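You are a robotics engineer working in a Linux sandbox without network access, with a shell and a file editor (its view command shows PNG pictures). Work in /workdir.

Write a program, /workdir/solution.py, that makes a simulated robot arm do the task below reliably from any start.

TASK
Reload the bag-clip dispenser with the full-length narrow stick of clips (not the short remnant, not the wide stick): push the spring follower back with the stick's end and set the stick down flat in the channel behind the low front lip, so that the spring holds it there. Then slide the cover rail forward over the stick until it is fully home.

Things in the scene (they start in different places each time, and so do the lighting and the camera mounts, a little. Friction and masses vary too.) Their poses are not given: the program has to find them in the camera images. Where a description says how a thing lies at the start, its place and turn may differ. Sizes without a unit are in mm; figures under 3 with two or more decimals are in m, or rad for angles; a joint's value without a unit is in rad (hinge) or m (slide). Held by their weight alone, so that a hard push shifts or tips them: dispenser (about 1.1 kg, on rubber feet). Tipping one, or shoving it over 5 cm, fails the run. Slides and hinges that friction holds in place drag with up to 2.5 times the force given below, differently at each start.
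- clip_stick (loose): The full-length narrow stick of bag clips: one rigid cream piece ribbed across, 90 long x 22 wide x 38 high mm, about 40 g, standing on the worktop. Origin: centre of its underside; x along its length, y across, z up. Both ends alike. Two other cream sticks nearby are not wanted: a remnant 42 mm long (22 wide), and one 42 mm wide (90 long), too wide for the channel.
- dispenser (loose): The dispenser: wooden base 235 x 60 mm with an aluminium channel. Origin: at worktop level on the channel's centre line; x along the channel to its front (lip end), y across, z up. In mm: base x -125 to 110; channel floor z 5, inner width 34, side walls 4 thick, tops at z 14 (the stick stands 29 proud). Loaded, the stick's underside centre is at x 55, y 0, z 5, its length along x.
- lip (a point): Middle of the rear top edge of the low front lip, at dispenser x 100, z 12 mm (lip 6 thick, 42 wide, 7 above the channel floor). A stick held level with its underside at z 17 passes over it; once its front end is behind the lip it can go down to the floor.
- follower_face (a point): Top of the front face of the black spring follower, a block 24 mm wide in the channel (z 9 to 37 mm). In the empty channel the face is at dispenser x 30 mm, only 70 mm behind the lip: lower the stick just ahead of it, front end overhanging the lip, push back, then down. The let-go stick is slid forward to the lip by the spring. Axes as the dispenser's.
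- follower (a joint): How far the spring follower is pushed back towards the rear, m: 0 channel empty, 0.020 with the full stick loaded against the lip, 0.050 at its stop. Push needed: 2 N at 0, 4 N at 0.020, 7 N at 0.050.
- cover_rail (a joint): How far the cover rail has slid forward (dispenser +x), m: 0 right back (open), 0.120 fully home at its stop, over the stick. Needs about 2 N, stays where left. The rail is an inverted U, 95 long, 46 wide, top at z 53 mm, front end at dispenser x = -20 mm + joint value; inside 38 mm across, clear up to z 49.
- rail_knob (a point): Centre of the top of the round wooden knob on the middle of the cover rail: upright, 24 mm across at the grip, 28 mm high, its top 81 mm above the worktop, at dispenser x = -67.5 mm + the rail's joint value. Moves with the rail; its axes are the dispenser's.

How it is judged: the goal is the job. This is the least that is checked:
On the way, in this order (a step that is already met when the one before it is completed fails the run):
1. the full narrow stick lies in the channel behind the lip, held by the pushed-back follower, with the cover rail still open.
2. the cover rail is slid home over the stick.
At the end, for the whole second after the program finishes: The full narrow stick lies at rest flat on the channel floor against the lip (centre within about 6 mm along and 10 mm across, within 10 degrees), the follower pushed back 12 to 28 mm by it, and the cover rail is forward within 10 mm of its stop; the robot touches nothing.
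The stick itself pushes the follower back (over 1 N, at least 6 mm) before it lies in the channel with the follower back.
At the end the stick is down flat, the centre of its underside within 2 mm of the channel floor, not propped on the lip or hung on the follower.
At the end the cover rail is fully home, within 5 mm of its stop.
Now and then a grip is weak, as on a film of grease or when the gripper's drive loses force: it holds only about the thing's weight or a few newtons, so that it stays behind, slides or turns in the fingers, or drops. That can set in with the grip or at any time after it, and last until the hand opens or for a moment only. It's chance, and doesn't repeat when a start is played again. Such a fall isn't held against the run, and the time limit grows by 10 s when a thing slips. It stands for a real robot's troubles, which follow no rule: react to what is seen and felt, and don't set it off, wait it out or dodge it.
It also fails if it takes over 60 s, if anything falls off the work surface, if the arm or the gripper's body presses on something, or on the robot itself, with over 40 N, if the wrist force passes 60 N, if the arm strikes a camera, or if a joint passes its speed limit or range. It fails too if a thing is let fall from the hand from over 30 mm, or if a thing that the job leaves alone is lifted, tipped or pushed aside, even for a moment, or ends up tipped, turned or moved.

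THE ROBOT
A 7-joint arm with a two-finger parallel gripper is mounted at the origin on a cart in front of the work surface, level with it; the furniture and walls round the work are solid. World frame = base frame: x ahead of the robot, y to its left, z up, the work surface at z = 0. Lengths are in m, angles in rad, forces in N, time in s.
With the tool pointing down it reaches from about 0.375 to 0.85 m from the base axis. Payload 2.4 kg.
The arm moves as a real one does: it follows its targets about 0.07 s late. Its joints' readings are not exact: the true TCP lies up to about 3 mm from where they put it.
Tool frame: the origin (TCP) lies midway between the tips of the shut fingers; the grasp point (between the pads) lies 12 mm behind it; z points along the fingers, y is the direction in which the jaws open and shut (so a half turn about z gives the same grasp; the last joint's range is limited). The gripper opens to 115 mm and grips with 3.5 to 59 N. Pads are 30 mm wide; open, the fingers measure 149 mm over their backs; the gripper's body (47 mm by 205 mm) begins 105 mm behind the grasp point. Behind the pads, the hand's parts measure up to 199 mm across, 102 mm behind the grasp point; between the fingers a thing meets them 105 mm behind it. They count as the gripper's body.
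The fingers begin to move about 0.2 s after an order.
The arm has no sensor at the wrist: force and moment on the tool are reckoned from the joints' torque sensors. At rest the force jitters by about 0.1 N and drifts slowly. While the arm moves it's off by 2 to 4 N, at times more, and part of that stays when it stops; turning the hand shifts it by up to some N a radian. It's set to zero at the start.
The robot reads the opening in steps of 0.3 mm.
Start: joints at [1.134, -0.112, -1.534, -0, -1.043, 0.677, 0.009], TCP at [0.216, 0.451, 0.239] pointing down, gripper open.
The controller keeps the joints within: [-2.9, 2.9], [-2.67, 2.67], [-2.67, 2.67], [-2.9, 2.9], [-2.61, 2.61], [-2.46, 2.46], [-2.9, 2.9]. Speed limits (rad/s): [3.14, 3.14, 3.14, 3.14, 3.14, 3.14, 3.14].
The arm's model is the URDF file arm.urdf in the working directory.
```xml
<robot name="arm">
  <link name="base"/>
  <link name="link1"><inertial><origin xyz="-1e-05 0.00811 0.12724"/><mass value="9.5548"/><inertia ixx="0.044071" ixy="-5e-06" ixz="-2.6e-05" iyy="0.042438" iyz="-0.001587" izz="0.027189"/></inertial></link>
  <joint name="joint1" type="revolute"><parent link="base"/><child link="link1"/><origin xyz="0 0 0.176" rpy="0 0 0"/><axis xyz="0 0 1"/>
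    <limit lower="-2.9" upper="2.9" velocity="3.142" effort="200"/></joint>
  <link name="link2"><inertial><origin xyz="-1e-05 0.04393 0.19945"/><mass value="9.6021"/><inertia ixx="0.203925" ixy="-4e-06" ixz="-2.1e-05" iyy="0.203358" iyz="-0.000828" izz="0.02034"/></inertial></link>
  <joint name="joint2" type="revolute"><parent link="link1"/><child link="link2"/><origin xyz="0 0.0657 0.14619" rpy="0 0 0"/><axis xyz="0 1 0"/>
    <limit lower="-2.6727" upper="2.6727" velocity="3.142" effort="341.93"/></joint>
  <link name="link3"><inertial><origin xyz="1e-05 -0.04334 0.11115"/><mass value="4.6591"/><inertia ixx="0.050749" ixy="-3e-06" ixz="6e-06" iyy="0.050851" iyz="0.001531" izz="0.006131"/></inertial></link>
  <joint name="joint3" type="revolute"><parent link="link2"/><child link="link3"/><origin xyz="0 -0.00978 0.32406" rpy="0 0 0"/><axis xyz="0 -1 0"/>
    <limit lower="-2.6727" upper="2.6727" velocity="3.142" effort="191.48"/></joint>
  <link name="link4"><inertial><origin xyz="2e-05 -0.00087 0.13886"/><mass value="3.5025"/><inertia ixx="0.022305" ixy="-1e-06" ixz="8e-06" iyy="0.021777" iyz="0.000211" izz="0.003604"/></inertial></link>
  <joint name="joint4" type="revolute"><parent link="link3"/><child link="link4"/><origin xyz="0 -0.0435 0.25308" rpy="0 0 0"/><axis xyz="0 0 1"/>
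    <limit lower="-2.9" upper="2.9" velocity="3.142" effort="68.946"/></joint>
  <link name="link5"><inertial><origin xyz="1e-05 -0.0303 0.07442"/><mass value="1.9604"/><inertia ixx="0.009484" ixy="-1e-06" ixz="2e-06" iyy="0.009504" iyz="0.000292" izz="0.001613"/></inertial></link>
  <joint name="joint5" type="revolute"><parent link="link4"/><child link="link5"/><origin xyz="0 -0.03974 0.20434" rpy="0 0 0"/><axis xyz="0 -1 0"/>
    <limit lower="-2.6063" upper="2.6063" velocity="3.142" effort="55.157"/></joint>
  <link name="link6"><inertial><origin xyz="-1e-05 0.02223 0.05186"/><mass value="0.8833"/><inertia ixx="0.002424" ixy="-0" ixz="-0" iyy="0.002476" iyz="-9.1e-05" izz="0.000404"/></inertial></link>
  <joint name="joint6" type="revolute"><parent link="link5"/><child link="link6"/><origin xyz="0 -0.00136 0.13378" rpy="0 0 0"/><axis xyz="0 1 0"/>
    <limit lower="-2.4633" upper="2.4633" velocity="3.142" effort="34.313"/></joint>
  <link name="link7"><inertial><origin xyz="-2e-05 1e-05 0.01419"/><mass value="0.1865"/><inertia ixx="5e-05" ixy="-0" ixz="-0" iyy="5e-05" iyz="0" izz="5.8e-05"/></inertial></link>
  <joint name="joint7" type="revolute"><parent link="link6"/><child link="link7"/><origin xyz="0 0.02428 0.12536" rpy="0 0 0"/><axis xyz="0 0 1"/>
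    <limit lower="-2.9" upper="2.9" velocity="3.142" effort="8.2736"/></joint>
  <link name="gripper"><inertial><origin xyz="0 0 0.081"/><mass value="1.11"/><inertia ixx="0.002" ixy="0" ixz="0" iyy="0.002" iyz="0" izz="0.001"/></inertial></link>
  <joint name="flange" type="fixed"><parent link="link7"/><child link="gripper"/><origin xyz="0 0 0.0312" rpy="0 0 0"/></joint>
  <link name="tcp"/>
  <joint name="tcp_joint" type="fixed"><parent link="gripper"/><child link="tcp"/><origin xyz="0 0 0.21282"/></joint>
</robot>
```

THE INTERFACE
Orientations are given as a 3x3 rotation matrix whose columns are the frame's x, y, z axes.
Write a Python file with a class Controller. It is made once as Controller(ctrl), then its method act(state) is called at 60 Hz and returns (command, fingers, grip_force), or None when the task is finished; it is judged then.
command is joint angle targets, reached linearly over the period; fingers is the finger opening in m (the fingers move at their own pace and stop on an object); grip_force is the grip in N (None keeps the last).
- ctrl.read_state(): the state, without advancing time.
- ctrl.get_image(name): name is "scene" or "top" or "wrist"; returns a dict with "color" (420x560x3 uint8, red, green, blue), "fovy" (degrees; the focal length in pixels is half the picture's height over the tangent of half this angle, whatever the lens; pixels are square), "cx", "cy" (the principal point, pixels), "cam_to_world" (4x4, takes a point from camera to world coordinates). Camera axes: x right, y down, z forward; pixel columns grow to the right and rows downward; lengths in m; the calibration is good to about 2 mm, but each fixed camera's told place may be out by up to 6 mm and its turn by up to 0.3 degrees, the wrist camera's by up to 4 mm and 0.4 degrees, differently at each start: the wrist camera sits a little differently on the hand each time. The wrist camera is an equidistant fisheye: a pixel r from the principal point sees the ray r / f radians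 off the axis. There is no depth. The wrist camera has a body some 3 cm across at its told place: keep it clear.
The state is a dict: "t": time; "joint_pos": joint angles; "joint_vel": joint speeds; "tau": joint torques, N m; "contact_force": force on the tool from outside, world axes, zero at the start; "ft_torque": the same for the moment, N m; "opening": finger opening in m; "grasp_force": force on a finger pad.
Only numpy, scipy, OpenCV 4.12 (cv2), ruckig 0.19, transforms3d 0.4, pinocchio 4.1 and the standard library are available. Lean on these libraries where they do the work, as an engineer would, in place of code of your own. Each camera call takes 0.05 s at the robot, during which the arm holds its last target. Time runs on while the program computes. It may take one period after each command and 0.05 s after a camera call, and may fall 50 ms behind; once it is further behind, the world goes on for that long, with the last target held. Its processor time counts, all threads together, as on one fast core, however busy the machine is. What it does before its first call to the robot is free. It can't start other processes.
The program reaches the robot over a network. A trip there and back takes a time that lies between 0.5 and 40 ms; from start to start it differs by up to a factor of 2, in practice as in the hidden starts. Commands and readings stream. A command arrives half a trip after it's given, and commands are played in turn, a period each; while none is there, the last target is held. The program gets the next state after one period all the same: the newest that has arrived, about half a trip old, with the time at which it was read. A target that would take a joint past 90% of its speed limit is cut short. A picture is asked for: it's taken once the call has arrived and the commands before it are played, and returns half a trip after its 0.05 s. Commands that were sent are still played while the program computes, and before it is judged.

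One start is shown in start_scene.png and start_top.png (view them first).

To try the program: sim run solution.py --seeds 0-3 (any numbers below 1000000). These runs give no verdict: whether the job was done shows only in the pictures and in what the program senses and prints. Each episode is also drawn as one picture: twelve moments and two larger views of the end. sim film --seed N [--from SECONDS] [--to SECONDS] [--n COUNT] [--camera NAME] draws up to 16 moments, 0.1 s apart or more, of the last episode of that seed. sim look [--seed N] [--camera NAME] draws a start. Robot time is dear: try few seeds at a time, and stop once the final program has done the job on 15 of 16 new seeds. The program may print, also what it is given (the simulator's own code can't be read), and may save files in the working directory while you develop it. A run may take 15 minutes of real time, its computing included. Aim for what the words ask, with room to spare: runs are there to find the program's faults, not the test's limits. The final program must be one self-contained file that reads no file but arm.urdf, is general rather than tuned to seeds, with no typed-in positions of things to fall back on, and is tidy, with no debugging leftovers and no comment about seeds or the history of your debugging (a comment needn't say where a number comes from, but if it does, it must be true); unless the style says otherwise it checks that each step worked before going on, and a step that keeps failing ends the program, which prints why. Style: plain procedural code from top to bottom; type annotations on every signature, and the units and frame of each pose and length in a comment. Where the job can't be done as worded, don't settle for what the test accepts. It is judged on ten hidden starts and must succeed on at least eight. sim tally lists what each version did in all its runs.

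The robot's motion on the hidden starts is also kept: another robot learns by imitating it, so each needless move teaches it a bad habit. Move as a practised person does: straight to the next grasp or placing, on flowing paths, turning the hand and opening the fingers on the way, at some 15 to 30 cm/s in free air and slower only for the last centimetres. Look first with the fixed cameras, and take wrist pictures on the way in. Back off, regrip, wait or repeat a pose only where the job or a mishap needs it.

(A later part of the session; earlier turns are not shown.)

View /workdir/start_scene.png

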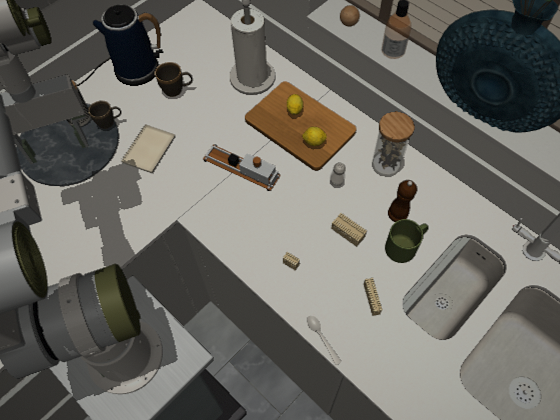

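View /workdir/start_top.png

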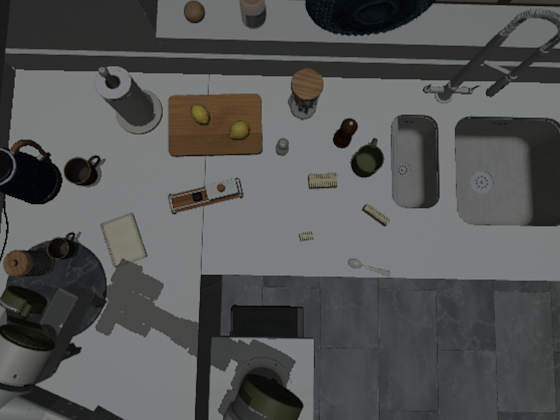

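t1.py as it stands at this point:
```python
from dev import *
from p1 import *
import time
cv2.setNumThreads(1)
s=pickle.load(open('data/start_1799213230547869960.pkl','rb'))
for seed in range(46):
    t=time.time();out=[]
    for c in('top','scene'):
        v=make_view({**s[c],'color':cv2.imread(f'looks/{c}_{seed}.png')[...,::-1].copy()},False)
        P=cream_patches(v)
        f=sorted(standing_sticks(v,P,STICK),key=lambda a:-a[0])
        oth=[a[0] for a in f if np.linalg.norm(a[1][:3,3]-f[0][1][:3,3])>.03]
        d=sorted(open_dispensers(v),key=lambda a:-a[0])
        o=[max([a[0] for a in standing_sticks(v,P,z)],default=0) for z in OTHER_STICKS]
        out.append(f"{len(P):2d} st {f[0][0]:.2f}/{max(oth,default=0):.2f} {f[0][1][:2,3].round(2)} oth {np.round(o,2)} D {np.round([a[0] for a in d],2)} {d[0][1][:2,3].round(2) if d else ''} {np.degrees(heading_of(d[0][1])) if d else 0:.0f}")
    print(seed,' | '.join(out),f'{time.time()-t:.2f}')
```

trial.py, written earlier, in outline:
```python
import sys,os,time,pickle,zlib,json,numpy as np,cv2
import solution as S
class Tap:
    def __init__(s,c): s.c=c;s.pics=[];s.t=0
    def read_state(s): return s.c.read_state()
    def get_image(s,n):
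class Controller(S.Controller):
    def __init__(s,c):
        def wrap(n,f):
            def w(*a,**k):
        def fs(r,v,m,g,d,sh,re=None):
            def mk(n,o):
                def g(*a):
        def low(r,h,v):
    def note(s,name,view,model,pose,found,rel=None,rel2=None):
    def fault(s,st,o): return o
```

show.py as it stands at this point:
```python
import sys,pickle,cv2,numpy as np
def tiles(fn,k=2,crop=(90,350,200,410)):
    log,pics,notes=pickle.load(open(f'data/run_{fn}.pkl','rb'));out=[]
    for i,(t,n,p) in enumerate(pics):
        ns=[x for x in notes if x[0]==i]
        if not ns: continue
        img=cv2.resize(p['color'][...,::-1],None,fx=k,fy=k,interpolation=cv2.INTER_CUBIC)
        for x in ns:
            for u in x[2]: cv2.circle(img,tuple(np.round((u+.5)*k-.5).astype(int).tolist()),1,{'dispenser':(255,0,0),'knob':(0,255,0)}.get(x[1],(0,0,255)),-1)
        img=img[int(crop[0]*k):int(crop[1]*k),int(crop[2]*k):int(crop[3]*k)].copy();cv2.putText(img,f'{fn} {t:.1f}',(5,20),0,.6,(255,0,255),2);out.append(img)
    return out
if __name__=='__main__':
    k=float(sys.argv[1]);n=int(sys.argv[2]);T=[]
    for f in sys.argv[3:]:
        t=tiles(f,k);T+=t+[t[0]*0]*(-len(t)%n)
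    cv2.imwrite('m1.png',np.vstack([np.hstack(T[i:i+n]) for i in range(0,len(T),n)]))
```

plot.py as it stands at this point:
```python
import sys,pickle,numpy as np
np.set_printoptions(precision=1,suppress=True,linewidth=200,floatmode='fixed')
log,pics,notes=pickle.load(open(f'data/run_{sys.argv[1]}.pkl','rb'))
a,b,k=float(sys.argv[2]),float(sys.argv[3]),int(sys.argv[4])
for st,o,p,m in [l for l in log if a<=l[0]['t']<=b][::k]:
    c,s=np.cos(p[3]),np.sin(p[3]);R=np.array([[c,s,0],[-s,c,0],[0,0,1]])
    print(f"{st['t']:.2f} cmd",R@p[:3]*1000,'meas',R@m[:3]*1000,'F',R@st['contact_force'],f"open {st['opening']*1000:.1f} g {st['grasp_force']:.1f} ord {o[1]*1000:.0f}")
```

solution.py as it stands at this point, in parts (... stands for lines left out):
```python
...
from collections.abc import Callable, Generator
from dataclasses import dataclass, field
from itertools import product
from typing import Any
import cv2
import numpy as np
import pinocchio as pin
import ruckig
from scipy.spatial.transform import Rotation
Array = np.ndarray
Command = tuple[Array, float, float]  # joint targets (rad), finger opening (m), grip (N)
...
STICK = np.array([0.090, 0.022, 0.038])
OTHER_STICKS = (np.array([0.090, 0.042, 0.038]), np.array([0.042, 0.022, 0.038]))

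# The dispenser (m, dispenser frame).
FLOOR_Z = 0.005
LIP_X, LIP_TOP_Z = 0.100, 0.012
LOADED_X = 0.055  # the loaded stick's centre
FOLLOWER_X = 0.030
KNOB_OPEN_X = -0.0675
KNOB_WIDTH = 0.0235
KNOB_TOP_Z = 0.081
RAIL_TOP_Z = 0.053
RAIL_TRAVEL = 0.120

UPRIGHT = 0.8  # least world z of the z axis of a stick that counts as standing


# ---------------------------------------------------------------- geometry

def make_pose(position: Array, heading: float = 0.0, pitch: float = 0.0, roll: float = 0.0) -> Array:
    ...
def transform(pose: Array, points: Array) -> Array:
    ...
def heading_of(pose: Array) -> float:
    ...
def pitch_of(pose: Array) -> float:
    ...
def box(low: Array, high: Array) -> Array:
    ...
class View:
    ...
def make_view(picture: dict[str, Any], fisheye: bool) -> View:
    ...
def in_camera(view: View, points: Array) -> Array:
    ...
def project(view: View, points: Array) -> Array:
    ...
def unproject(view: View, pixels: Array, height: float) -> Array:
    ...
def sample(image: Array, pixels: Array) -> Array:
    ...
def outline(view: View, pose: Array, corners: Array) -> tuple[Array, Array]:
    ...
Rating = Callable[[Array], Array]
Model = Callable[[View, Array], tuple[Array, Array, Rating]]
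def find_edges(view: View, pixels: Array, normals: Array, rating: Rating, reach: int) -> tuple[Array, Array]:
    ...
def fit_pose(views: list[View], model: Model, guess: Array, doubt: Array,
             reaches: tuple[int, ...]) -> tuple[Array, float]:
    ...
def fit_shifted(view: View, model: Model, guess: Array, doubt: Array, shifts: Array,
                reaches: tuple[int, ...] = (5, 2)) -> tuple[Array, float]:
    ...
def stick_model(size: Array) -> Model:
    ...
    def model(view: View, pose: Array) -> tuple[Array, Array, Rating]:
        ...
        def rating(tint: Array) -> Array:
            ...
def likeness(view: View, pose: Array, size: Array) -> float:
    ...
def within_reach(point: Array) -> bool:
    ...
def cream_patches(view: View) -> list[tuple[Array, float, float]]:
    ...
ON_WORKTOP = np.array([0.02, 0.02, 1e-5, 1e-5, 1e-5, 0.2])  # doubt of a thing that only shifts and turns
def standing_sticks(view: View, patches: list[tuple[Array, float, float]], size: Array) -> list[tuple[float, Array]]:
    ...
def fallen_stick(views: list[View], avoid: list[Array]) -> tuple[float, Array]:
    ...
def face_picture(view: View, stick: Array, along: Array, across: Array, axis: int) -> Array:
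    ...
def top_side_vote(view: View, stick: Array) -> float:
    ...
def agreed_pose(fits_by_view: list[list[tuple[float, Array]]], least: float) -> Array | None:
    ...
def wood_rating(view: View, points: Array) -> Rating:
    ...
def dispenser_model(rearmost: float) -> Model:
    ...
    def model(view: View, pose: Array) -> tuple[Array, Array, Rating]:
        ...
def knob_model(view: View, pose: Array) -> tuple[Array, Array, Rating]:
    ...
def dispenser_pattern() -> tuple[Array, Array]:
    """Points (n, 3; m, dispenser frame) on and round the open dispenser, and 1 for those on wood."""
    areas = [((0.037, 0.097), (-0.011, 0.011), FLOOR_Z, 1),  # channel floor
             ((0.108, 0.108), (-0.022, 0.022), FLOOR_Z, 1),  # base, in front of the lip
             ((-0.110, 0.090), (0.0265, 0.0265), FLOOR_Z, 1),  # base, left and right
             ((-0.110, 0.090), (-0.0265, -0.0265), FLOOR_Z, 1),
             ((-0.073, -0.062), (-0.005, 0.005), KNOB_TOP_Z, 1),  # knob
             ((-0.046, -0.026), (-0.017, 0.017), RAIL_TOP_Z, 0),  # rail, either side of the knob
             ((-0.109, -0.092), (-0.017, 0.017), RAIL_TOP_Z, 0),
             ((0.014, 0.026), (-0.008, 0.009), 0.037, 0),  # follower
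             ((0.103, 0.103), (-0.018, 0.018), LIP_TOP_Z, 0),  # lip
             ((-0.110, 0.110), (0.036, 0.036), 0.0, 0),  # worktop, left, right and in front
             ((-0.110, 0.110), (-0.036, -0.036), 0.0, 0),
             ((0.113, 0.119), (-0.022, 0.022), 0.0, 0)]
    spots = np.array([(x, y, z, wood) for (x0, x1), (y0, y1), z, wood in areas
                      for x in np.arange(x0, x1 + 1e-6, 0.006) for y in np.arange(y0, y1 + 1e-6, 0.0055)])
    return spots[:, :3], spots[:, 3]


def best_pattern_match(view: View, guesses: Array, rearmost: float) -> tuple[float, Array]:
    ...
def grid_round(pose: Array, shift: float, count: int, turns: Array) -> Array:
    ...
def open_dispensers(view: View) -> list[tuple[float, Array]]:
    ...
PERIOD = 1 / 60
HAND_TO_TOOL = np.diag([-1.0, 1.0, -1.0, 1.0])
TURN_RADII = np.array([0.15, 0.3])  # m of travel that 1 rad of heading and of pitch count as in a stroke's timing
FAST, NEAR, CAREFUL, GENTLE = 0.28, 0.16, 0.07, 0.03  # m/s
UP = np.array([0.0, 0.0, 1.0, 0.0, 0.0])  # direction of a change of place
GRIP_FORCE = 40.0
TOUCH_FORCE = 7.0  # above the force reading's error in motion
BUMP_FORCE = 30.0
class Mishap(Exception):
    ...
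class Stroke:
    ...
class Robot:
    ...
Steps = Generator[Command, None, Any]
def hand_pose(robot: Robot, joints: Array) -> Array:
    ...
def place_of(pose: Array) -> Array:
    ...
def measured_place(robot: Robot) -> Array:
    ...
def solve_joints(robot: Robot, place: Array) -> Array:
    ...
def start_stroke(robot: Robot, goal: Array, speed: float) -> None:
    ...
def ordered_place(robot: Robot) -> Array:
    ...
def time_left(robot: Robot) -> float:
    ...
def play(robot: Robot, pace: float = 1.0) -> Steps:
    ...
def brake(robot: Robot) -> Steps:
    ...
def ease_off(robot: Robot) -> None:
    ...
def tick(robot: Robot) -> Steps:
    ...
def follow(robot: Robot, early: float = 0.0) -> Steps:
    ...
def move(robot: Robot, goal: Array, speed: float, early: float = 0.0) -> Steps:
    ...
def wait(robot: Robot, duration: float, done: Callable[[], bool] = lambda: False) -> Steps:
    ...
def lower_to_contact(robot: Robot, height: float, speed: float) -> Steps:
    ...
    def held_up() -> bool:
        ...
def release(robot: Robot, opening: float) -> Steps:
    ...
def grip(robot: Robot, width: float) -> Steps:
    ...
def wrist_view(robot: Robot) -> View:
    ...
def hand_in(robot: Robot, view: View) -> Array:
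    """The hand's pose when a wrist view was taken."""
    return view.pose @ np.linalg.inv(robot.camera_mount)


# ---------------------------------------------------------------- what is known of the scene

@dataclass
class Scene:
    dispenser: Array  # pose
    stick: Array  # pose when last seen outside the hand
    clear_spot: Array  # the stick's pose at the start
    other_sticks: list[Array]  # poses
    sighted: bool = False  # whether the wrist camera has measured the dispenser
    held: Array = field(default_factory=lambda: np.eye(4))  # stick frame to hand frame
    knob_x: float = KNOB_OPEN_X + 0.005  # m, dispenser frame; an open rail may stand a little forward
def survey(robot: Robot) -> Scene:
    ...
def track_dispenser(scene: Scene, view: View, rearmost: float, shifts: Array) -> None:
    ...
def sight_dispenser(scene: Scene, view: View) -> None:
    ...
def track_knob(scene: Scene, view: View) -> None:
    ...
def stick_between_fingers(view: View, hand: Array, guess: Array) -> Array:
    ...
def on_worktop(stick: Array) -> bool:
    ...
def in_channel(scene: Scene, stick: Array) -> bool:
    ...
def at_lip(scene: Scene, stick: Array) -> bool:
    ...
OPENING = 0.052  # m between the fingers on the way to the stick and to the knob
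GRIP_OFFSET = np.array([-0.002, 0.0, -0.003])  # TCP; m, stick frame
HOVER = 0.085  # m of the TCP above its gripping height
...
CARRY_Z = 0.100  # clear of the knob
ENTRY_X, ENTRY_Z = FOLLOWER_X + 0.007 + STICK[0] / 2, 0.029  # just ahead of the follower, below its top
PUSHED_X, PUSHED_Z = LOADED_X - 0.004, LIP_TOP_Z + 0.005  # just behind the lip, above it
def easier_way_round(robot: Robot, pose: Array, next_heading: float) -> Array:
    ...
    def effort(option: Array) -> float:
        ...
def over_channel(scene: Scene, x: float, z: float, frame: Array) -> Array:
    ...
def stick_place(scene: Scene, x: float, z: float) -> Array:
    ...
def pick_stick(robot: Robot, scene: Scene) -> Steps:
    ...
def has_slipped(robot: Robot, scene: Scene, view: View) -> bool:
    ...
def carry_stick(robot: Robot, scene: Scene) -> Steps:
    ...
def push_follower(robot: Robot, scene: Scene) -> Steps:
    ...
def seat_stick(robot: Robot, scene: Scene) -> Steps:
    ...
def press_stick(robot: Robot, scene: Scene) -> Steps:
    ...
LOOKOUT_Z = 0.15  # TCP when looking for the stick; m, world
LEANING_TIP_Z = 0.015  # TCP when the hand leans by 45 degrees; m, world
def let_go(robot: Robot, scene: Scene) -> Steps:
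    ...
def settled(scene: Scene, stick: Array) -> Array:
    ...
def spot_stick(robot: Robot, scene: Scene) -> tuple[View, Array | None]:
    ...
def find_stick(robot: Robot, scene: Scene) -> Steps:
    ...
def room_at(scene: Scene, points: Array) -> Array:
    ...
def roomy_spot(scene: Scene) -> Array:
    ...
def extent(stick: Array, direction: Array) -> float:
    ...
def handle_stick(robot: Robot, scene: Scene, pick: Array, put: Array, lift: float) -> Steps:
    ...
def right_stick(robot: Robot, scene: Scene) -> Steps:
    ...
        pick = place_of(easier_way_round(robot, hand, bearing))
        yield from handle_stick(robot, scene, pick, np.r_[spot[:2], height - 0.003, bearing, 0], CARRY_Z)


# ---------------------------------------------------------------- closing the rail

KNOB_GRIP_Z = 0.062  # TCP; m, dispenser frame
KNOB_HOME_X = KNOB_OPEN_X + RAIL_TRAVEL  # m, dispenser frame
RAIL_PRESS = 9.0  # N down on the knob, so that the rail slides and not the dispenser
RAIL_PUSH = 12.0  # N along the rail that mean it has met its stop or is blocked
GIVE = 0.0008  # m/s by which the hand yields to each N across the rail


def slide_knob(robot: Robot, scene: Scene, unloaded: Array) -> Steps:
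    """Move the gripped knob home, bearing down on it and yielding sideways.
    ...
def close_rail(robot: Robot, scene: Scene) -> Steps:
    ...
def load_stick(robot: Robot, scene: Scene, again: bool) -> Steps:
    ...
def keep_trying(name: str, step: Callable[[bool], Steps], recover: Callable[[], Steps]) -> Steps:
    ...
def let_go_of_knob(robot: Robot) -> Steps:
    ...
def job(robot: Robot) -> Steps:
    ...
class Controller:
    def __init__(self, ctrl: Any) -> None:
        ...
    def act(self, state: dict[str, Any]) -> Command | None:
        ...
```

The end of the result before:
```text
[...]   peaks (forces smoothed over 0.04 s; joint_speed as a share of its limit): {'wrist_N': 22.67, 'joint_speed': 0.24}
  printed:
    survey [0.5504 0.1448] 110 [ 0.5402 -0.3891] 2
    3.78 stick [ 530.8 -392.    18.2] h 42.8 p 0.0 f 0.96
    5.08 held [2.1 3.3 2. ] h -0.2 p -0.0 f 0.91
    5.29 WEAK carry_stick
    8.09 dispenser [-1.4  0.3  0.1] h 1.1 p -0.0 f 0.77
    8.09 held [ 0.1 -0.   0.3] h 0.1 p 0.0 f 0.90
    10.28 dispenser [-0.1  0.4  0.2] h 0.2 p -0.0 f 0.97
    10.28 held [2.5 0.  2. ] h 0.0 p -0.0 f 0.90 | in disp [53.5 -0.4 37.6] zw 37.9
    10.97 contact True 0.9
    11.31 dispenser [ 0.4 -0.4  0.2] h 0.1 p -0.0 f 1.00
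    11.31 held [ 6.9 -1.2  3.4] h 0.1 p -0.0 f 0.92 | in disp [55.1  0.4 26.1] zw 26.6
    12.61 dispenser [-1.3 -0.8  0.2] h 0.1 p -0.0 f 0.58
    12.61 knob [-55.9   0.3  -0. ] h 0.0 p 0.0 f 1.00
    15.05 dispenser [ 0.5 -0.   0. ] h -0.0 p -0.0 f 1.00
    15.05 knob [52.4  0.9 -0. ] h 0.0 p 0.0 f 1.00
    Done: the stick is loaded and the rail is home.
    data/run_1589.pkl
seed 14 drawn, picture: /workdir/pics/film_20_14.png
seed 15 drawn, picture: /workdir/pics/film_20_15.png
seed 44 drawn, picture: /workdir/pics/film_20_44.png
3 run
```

```bash
cd /workdir; python - <<'E'
def rep(a,b):
    global s
    assert s.count(a)==1,a
    s=s.replace(a,b)
s=open('p1.py').read()
rep("KNOB_OPEN_X = -0.0675\n","KNOB_OPEN_X = -0.060  # about: an open rail may stand up to some 15 mm ahead of its rear stop\nKNOB_HOME_X = 0.0525\n")
rep("RAIL_TRAVEL = 0.120\n","")
rep("((-0.073, -0.062), (-0.005","((-0.066, -0.054), (-0.005")
rep("((-0.046, -0.026), (-0.017","((-0.040, -0.022), (-0.017")
rep("((-0.109, -0.092), (-0.017","((-0.100, -0.082), (-0.017")
open('p1.py','w').write(s)
s=open('p3.py').read()
rep("KNOB_OPEN_X + 0.005  # m, dispenser frame; an open rail may stand a little forward","KNOB_OPEN_X  # m, dispenser frame")
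rep("KNOB_HOME_X = KNOB_OPEN_X + RAIL_TRAVEL  # m, dispenser frame\n","")
open('p3.py','w').write(s)
E
cat p1.py p2.py p3.py > solution.py; python t1.py | grep -o '^[0-9]* \|D \[[^]]*\]' | paste -sd' ' | fold -w 200
cat > inj.sh <<'E'
# inj.sh seed "phase,delay,duration,opening;..."
cat > inj_$1.py <<F
import sys;sys.path.insert(0,'/workdir')
import trial
class Controller(trial.Controller):
    faults=[[a,float(b),float(c),float(d),None] for a,b,c,d in (x.split(',') for x in "$2".split(';'))]
    def fault(s,st,o):
        for f in s.faults:
            if f[4] is None and s.phase==f[0] and st['t']>s.t0+f[1]: f[4]=st['t'];print(f"{st['t']:.2f} INJECT {f[0]}")
            if f[4] is not None and st['t']<f[4]+f[2] and o[1]==0: return o[0],f[3],3.5
        return o
F
sim run inj_$1.py --seeds $1 > out_$1.txt; cat out_$1.txt
E
bash inj.sh 2 "carry_stick,0.9,0.3,0.026;slide_knob,0.4,0.3,0.028"; bash inj.sh 3 "push_follower,0.6,5,0.0225"; bash inj.sh 4 "carry_stick,1.35,0.3,0.026;seat_stick,0.0,3,0.023"
```

```text
0  D [0.89] D [0.73] 1  D [0.84] D [0.76] 2  D [0.84] D [0.74] 3  D [0.83] D [0.76] 4  D [0.85] D [0.76] 5  D [0.83] D [0.78] 6  D [0.86] D [0.76] 7  D [0.84] D [0.75 0.48] 8  D [0.85] D [0.76] 9  D [
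0.86] D [0.73] 10  D [0.82] D [0.76] 11  D [0.93] D [0.75] 12  D [0.84] D [0.69] 13  D [0.83] D [0.78] 14  D [0.83] D [0.73] 15  D [0.93] D [0.79] 16  D [0.84] D [0.74] 17  D [0.82] D [0.74] 18  D [0.
81] D [0.69] 19  D [0.87] D [0.69] 20  D [0.82] D [0.8] 21  D [0.84] D [0.75] 22  D [0.84] D [0.76] 23  D [0.81] D [0.69] 24  D [0.85] D [0.78] 25  D [0.81] D [0.77] 26  D [0.84] D [0.78] 27  D [0.85]
 D [0.76] 28  D [0.83] D [0.66] 29  D [0.88] D [0.75] 30  D [0.85] D [0.75] 31  D [0.84] D [0.68] 32  D [0.93] D [0.76] 33  D [0.84] D [0.68] 34  D [0.83] D [0.75] 35  D [0.85] D [0.73] 36  D [0.83] D
 [0.76] 37  D [0.84] D [0.72] 38  D [0.87] D [0.77] 39  D [0.88] D [0.73 0.48] 40  D [0.86 0.47] D [0.75] 41  D [0.82] D [0.72] 42  D [0.84] D [0.73] 43  D [0.86] D [0.78] 44  D [0.84] D [0.75] 45  D 
[0.84] D [0.74]
seed 2: ran (45.49 s, 0.12 s of it while the program computed)
  peaks (forces smoothed over 0.04 s; joint_speed as a share of its limit): {'wrist_N': 21.88, 'joint_speed': 0.62}
  printed:
    survey [0.5334 0.167 ] 72 [ 0.5851 -0.0434] 2
    2.82 stick [587.4 -52.4  15.7] h 115.9 p 0.0 f 0.96
    4.13 held [ 1.1 -0.1 -1.5] h 0.1 p -0.0 f 0.91
    4.37 WEAK carry_stick
    loading the stick, try 1: the fingers lost their hold
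    6.30 fallen1 [584.3 -50.2  16.8] h 115.6 p -0.1 f 0.96
        up [0.001  0.0059 1.    ]
    6.99 stick [584.  -50.6  17.3] h 115.8 p 0.0 f 0.97
    8.30 held [-0.5 -0.3  0.3] h 0.0 p -0.0 f 0.92
    9.22 INJECT carry_stick
    9.25 WEAK carry_stick
    loading the stick, try 2: the fingers lost their hold
    11.32 fallen1 [544.4  -3.7   9.1] h 93.9 p -1.5 f 0.97
        up [ 0.0254  0.9989 -0.0385]
    12.58 fallen2 [545.3   0.2  12.5] h 94.2 p 2.0 f 0.93
        up [-0.035   0.9994  0.0033]
        vote -0.126
        vote -0.128
    15.67 WEAK handle_stick
    18.12 contact True 1.6
    20.07 fallen1 [584.8 -44.7   8.7] h 175.6 p 0.3 f 0.97
        up [-0.0053  1.     -0.0023]
    20.93 fallen2 [586.2 -44.4  13.3] h 175.5 p 0.9 f 0.95
        up [-0.0154  0.9996  0.0228]
        vote 0.094
        vote 0.189
    27.40 contact True 0.2
    29.88 fallen1 [587.5 -49.2  15.7] h 174.3 p 0.1 f 0.95
        up [-0.0012  0.0025  1.    ]
    30.75 fallen2 [586.8 -48.6  17. ] h 174.1 p -0.2 f 0.95
        up [0.0043 0.0054 1.    ]
        vote 2.469
        vote 2.762
    32.05 stick [582.7 -45.2  17.2] h -5.8 p 0.0 f 0.97
    33.36 held [ 0.4 -0.   0. ] h -0.0 p -0.0 f 0.92
    35.25 dispenser [ 0.4 -2.4  0. ] h 1.5 p -0.0 f 0.87
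    35.25 held [ 0.1  0.  -0. ] h 0.1 p -0.0 f 0.94
    37.45 dispenser [-0.2 -0.2  0.2] h 0.4 p -0.0 f 0.92
    37.45 held [0.2 0.  1.1] h 0.1 p -0.0 f 0.91 | in disp [51.6  0.1 36.8] zw 37.0
    38.25 contact True 0.2
    38.58 dispenser [ 0.2 -0.4  0.2] h 0.3 p -0.0 f 0.97
    38.58 held [ 7.9 -0.8  4.6] h 0.1 p 0.0 f 0.90 | in disp [55.1  1.1 25.9] zw 26.3
    39.90 dispenser [ 0.4 -1.7  0.3] h 0.1 p -0.0 f 0.64
    39.90 knob [-67.7   0.4  -0. ] h 0.0 p 0.0 f 1.00
    40.92 INJECT slide_knob
    40.96 WEAK slide_knob
    closing the rail, try 1: the fingers lost their hold
    42.84 dispenser [-0.3  0.9 -0. ] h 0.1 p 0.0 f 1.00
    42.84 knob [28.6  3.3  0. ] h -0.0 p 0.0 f 0.19
    closing the rail, try 2: the wrist camera does not show the knob where it should be
    43.24 dispenser [ 0.1 -0.1  0. ] h 0.0 p 0.0 f 0.96
    43.24 knob [27.6  3.3  0. ] h -0.0 p 0.0 f 0.19
    closing the rail, try 3: the wrist camera does not show the knob where it should be
    43.52 dispenser [ 0.1 -0.2  0. ] h 0.1 p 0.0 f 0.97
    43.52 knob [37.6  2.4 -0. ] h -0.0 p -0.0 f 0.18
    closing the rail, try 4: the wrist camera does not show the knob where it should be
    43.84 dispenser [-0.1  0.   0. ] h -0.0 p 0.0 f 0.95
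    43.84 knob [37.2  2.5 -0. ] h 0.0 p -0.0 f 0.20
    closing the rail, try 5: the wrist camera does not show the knob where it should be
    Stopped: closing the rail keeps failing.
    data/run_1374.pkl
seed 2 drawn, picture: /workdir/pics/film_21_2.png
1 run
seed 3: ran (34.2 s, 0.06 s of it while the program computed)
  peaks (forces smoothed over 0.04 s; joint_speed as a share of its limit): {'wrist_N': 19.76, 'joint_speed': 0.38}
  printed:
    survey [0.5717 0.1283] 94 [ 0.441  -0.2337] 2
    3.13 stick [ 441.7 -229.6   19.2] h -47.5 p -0.0 f 0.97
    4.43 held [0.  1.2 1.2] h 0.4 p -0.0 f 0.93
    6.90 dispenser [-0.6  0.2  0. ] h -1.8 p 0.0 f 0.90
    6.90 held [0.4 0.  0.5] h 0.4 p -0.0 f 0.92
    8.22 INJECT push_follower
    8.25 WEAK push_follower
    9.08 dispenser [0.2 0.5 0.2] h -0.6 p -0.0 f 0.60
    9.08 held [27.   0.1 -4.3] h -0.4 p -0.0 f 0.77 | in disp [77.6  0.2 31.5] zw 31.7
    loading the stick, try 1: the stick has slipped in the fingers
    10.68 contact False -8.1
    12.32 fallen1 [568.1 206.4  28. ] h 93.3 p -0.4 f 0.93
        up [ 0.0074 -0.0004  1.    ]
    13.18 fallen2 [568.3 207.3  29.4] h 93.5 p -5.0 f 0.93
        up [ 0.0864 -0.021   0.996 ]
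        vote 2.914
        vote 2.632
    13.88 stick [567.6 207.   28.7] h 93.5 p -5.8 f 0.95
    15.85 held [ 0.5 -0.2  0.6] h 0.3 p -0.0 f 0.91
    16.07 WEAK carry_stick
    18.15 dispenser [0.  0.3 0. ] h -0.2 p 0.0 f 0.66
    18.15 held [26.5  0.4 -5.5] h 0.2 p -0.0 f 0.84 | in disp [77.2  1.1 30.1] zw 30.4
    loading the stick, try 2: the stick has slipped in the fingers
    19.75 contact False -8.1
    21.38 fallen1 [568.  206.4  27.9] h 93.2 p -0.3 f 0.93
        up [ 0.0045 -0.0018  1.    ]
    22.25 fallen2 [568.2 207.3  29. ] h 93.3 p -4.4 f 0.93
        up [ 0.0775 -0.0203  0.9968]
        vote 3.000
        vote 2.650
    22.95 stick [567.5 207.   28.4] h 93.4 p -5.8 f 0.94
    24.92 held [ 0.3 -0.2 -0. ] h 0.3 p -0.0 f 0.91
    27.22 dispenser [0.1 0.2 0. ] h -0.1 p 0.0 f 0.96
    27.22 held [0.5 0.  0.7] h 0.6 p 0.0 f 0.89 | in disp [51.   0.5 36.4] zw 36.6
    28.00 contact True 0.1
    28.33 dispenser [ 0.1 -0.1  0.1] h 0.1 p 0.0 f 0.95
    28.33 held [ 6.7 -0.7  2.5] h -0.0 p -0.0 f 0.92 | in disp [55.1 -0.1 25. ] zw 25.3
    29.63 dispenser [-0.3 -0.8 -0.1] h 0.0 p 0.0 f 0.55
    29.63 knob [-57.2  -0.   -0. ] h 0.0 p 0.0 f 1.00
    32.12 dispenser [ 0.6 -0.   0. ] h -0.0 p -0.0 f 1.00
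    32.12 knob [52.3  1.  -0. ] h -0.0 p 0.0 f 1.00
    Done: the stick is loaded and the rail is home.
    data/run_2870.pkl
seed 3 drawn, picture: /workdir/pics/film_22_3.png
1 run
seed 4: stopped at 11.59 s: the force at the wrist passed 60 N (11.59 s, 0.14 s of it while the program computed)
  peaks (forces smoothed over 0.04 s; joint_speed as a share of its limit): {'wrist_N': 60.27, 'joint_speed': 0.36}
  printed:
    survey [0.5949 0.1461] 70 [ 0.549  -0.1631] 2
    3.10 stick [ 557.5 -163.9   14.8] h -21.1 p 0.0 f 0.94
    4.41 held [-0.1  0.6 -3.3] h 0.2 p -0.0 f 0.93
    5.77 INJECT carry_stick
    5.80 WEAK carry_stick
    loading the stick, try 1: the fingers lost their hold
    fallen none
    7.87 fallen1 [608.2   2.5   9.8] h 43.3 p 0.6 f 0.89
        up [-0.0096  1.     -0.    ]
    10.18 fallen2 [615.7   1.4  13.7] h 42.7 p -0.7 f 0.90
        up [0.0127 0.9999 0.0076]
        vote 0.146
        vote 0.090
seed 4 drawn, picture: /workdir/pics/film_23_4.png
1 run
```

```bash
cd /workdir; sim film --seed 4 --from 10.2 --to 11.6 --n 8 --camera wrist; python - <<'E'
from show import *
a=tiles('1374',2,(60,360,180,430))
cv2.imwrite('m1.png',np.hstack(a[-6:-2]))
E
python plot.py 1374 40.6 43 6
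```

View /workdir/pics/film_23_4.png

View /workdir/m1.png

```text
picture: /workdir/pics/part_2_4.png
40.61 cmd [ 260.8 -450.9   60.7] meas [ 260.3 -450.9   61.9] F [ 0.8  0.9 -0.8] open 23.3 g 40.0 ord 0
40.71 cmd [ 264.7 -450.8   58.9] meas [ 260.3 -450.9   61.9] F [0.6 1.3 0.6] open 23.3 g 40.0 ord 0
40.81 cmd [ 273.3 -450.6   58.3] meas [ 260.5 -450.9   61.7] F [-5.9  1.7 15.4] open 23.3 g 40.0 ord 0
40.91 cmd [ 284.8 -450.4   59.4] meas [ 268.5 -450.8   61.6] F [-6.2  2.4 20.2] open 23.3 g 40.0 ord 0
41.01 cmd [ 296.8 -450.4   59.4] meas [ 279.3 -450.7   59.7] F [-6.4 -2.1  4.4] open 23.9 g 3.5 ord 28
41.11 cmd [ 308.8 -450.6   59.1] meas [ 290.9 -450.5   59.0] F [-7.7 -1.7  4.5] open 23.9 g 3.5 ord 28
41.21 cmd [ 320.8 -450.6   58.5] meas [ 304.8 -450.5   58.0] F [-1.3 -1.6 -0.0] open 26.3 g 0.0 ord 28
41.31 cmd [ 332.8 -450.6   57.8] meas [ 317.5 -450.1   57.5] F [-0.9  0.2 -0.6] open 27.7 g 0.0 ord 0
41.41 cmd [ 344.8 -450.5   57.1] meas [ 331.1 -450.4   57.2] F [-1.4  0.5 -0.2] open 28.0 g 0.0 ord 0
41.51 cmd [ 356.5 -450.6   56.4] meas [ 343.7 -450.3   56.5] F [-1.3 -0.3  0.0] open 24.6 g 0.0 ord 0
41.61 cmd [ 365.1 -450.6   56.1] meas [ 356.0 -450.2   55.9] F [-0.5  0.9 -0.8] open 13.7 g 0.0 ord 0
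41.71 cmd [ 368.4 -450.6   56.1] meas [ 365.6 -450.1   55.3] F [ 0.1 -0.1 -0.5] open 2.7 g 0.0 ord 0
41.81 cmd [ 368.8 -450.6   56.1] meas [ 368.7 -450.0   55.4] F [-1.4 -0.0 -1.0] open 0.3 g 0.0 ord 52
41.91 cmd [ 368.8 -450.6   56.1] meas [ 368.8 -450.3   55.8] F [-1.4  0.7 -0.6] open 0.3 g 0.0 ord 52
42.01 cmd [ 368.8 -450.6   56.1] meas [ 368.7 -449.9   55.5] F [-1.1  1.1 -0.9] open 0.7 g 0.0 ord 52
42.11 cmd [ 368.8 -450.6   56.1] meas [ 368.8 -450.3   55.8] F [-0.8  0.6 -0.3] open 8.9 g 0.0 ord 52
42.21 cmd [ 368.8 -450.6   56.1] meas [ 368.8 -450.0   55.6] F [-1.0  0.6 -0.5] open 20.9 g 0.0 ord 52
42.31 cmd [ 368.8 -450.6   56.1] meas [ 369.0 -450.4   55.8] F [-0.7  0.4  0.5] open 33.2 g 0.0 ord 52
42.41 cmd [ 368.7 -450.6   56.1] meas [ 368.9 -450.3   55.7] F [-0.8  0.1  0.5] open 45.8 g 0.0 ord 52
42.51 cmd [ 367.3 -450.6   56.6] meas [ 369.0 -450.4   55.7] F [-0.6 -0.1  0.6] open 51.3 g 0.0 ord 52
42.61 cmd [ 361.9 -450.7   58.2] meas [ 368.9 -450.3   55.8] F [-0.5 -0.5  0.1] open 52.0 g 0.0 ord 52
42.71 cmd [ 355.0 -450.9   60.4] meas [ 366.0 -451.6   58.9] F [ 0.4  0.4 -0.5] open 52.0 g 0.0 ord 52
42.81 cmd [ 350.6 -451.0   61.7] meas [ 357.3 -451.0   61.6] F [-0.6  0.5 -0.6] open 52.0 g 0.0 ord 52
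42.99 cmd [ 349.7 -451.0   62.0] meas [ 350.9 -451.6   63.1] F [-0.6  0.4 -0.7] open 52.0 g 0.0 ord 52
```

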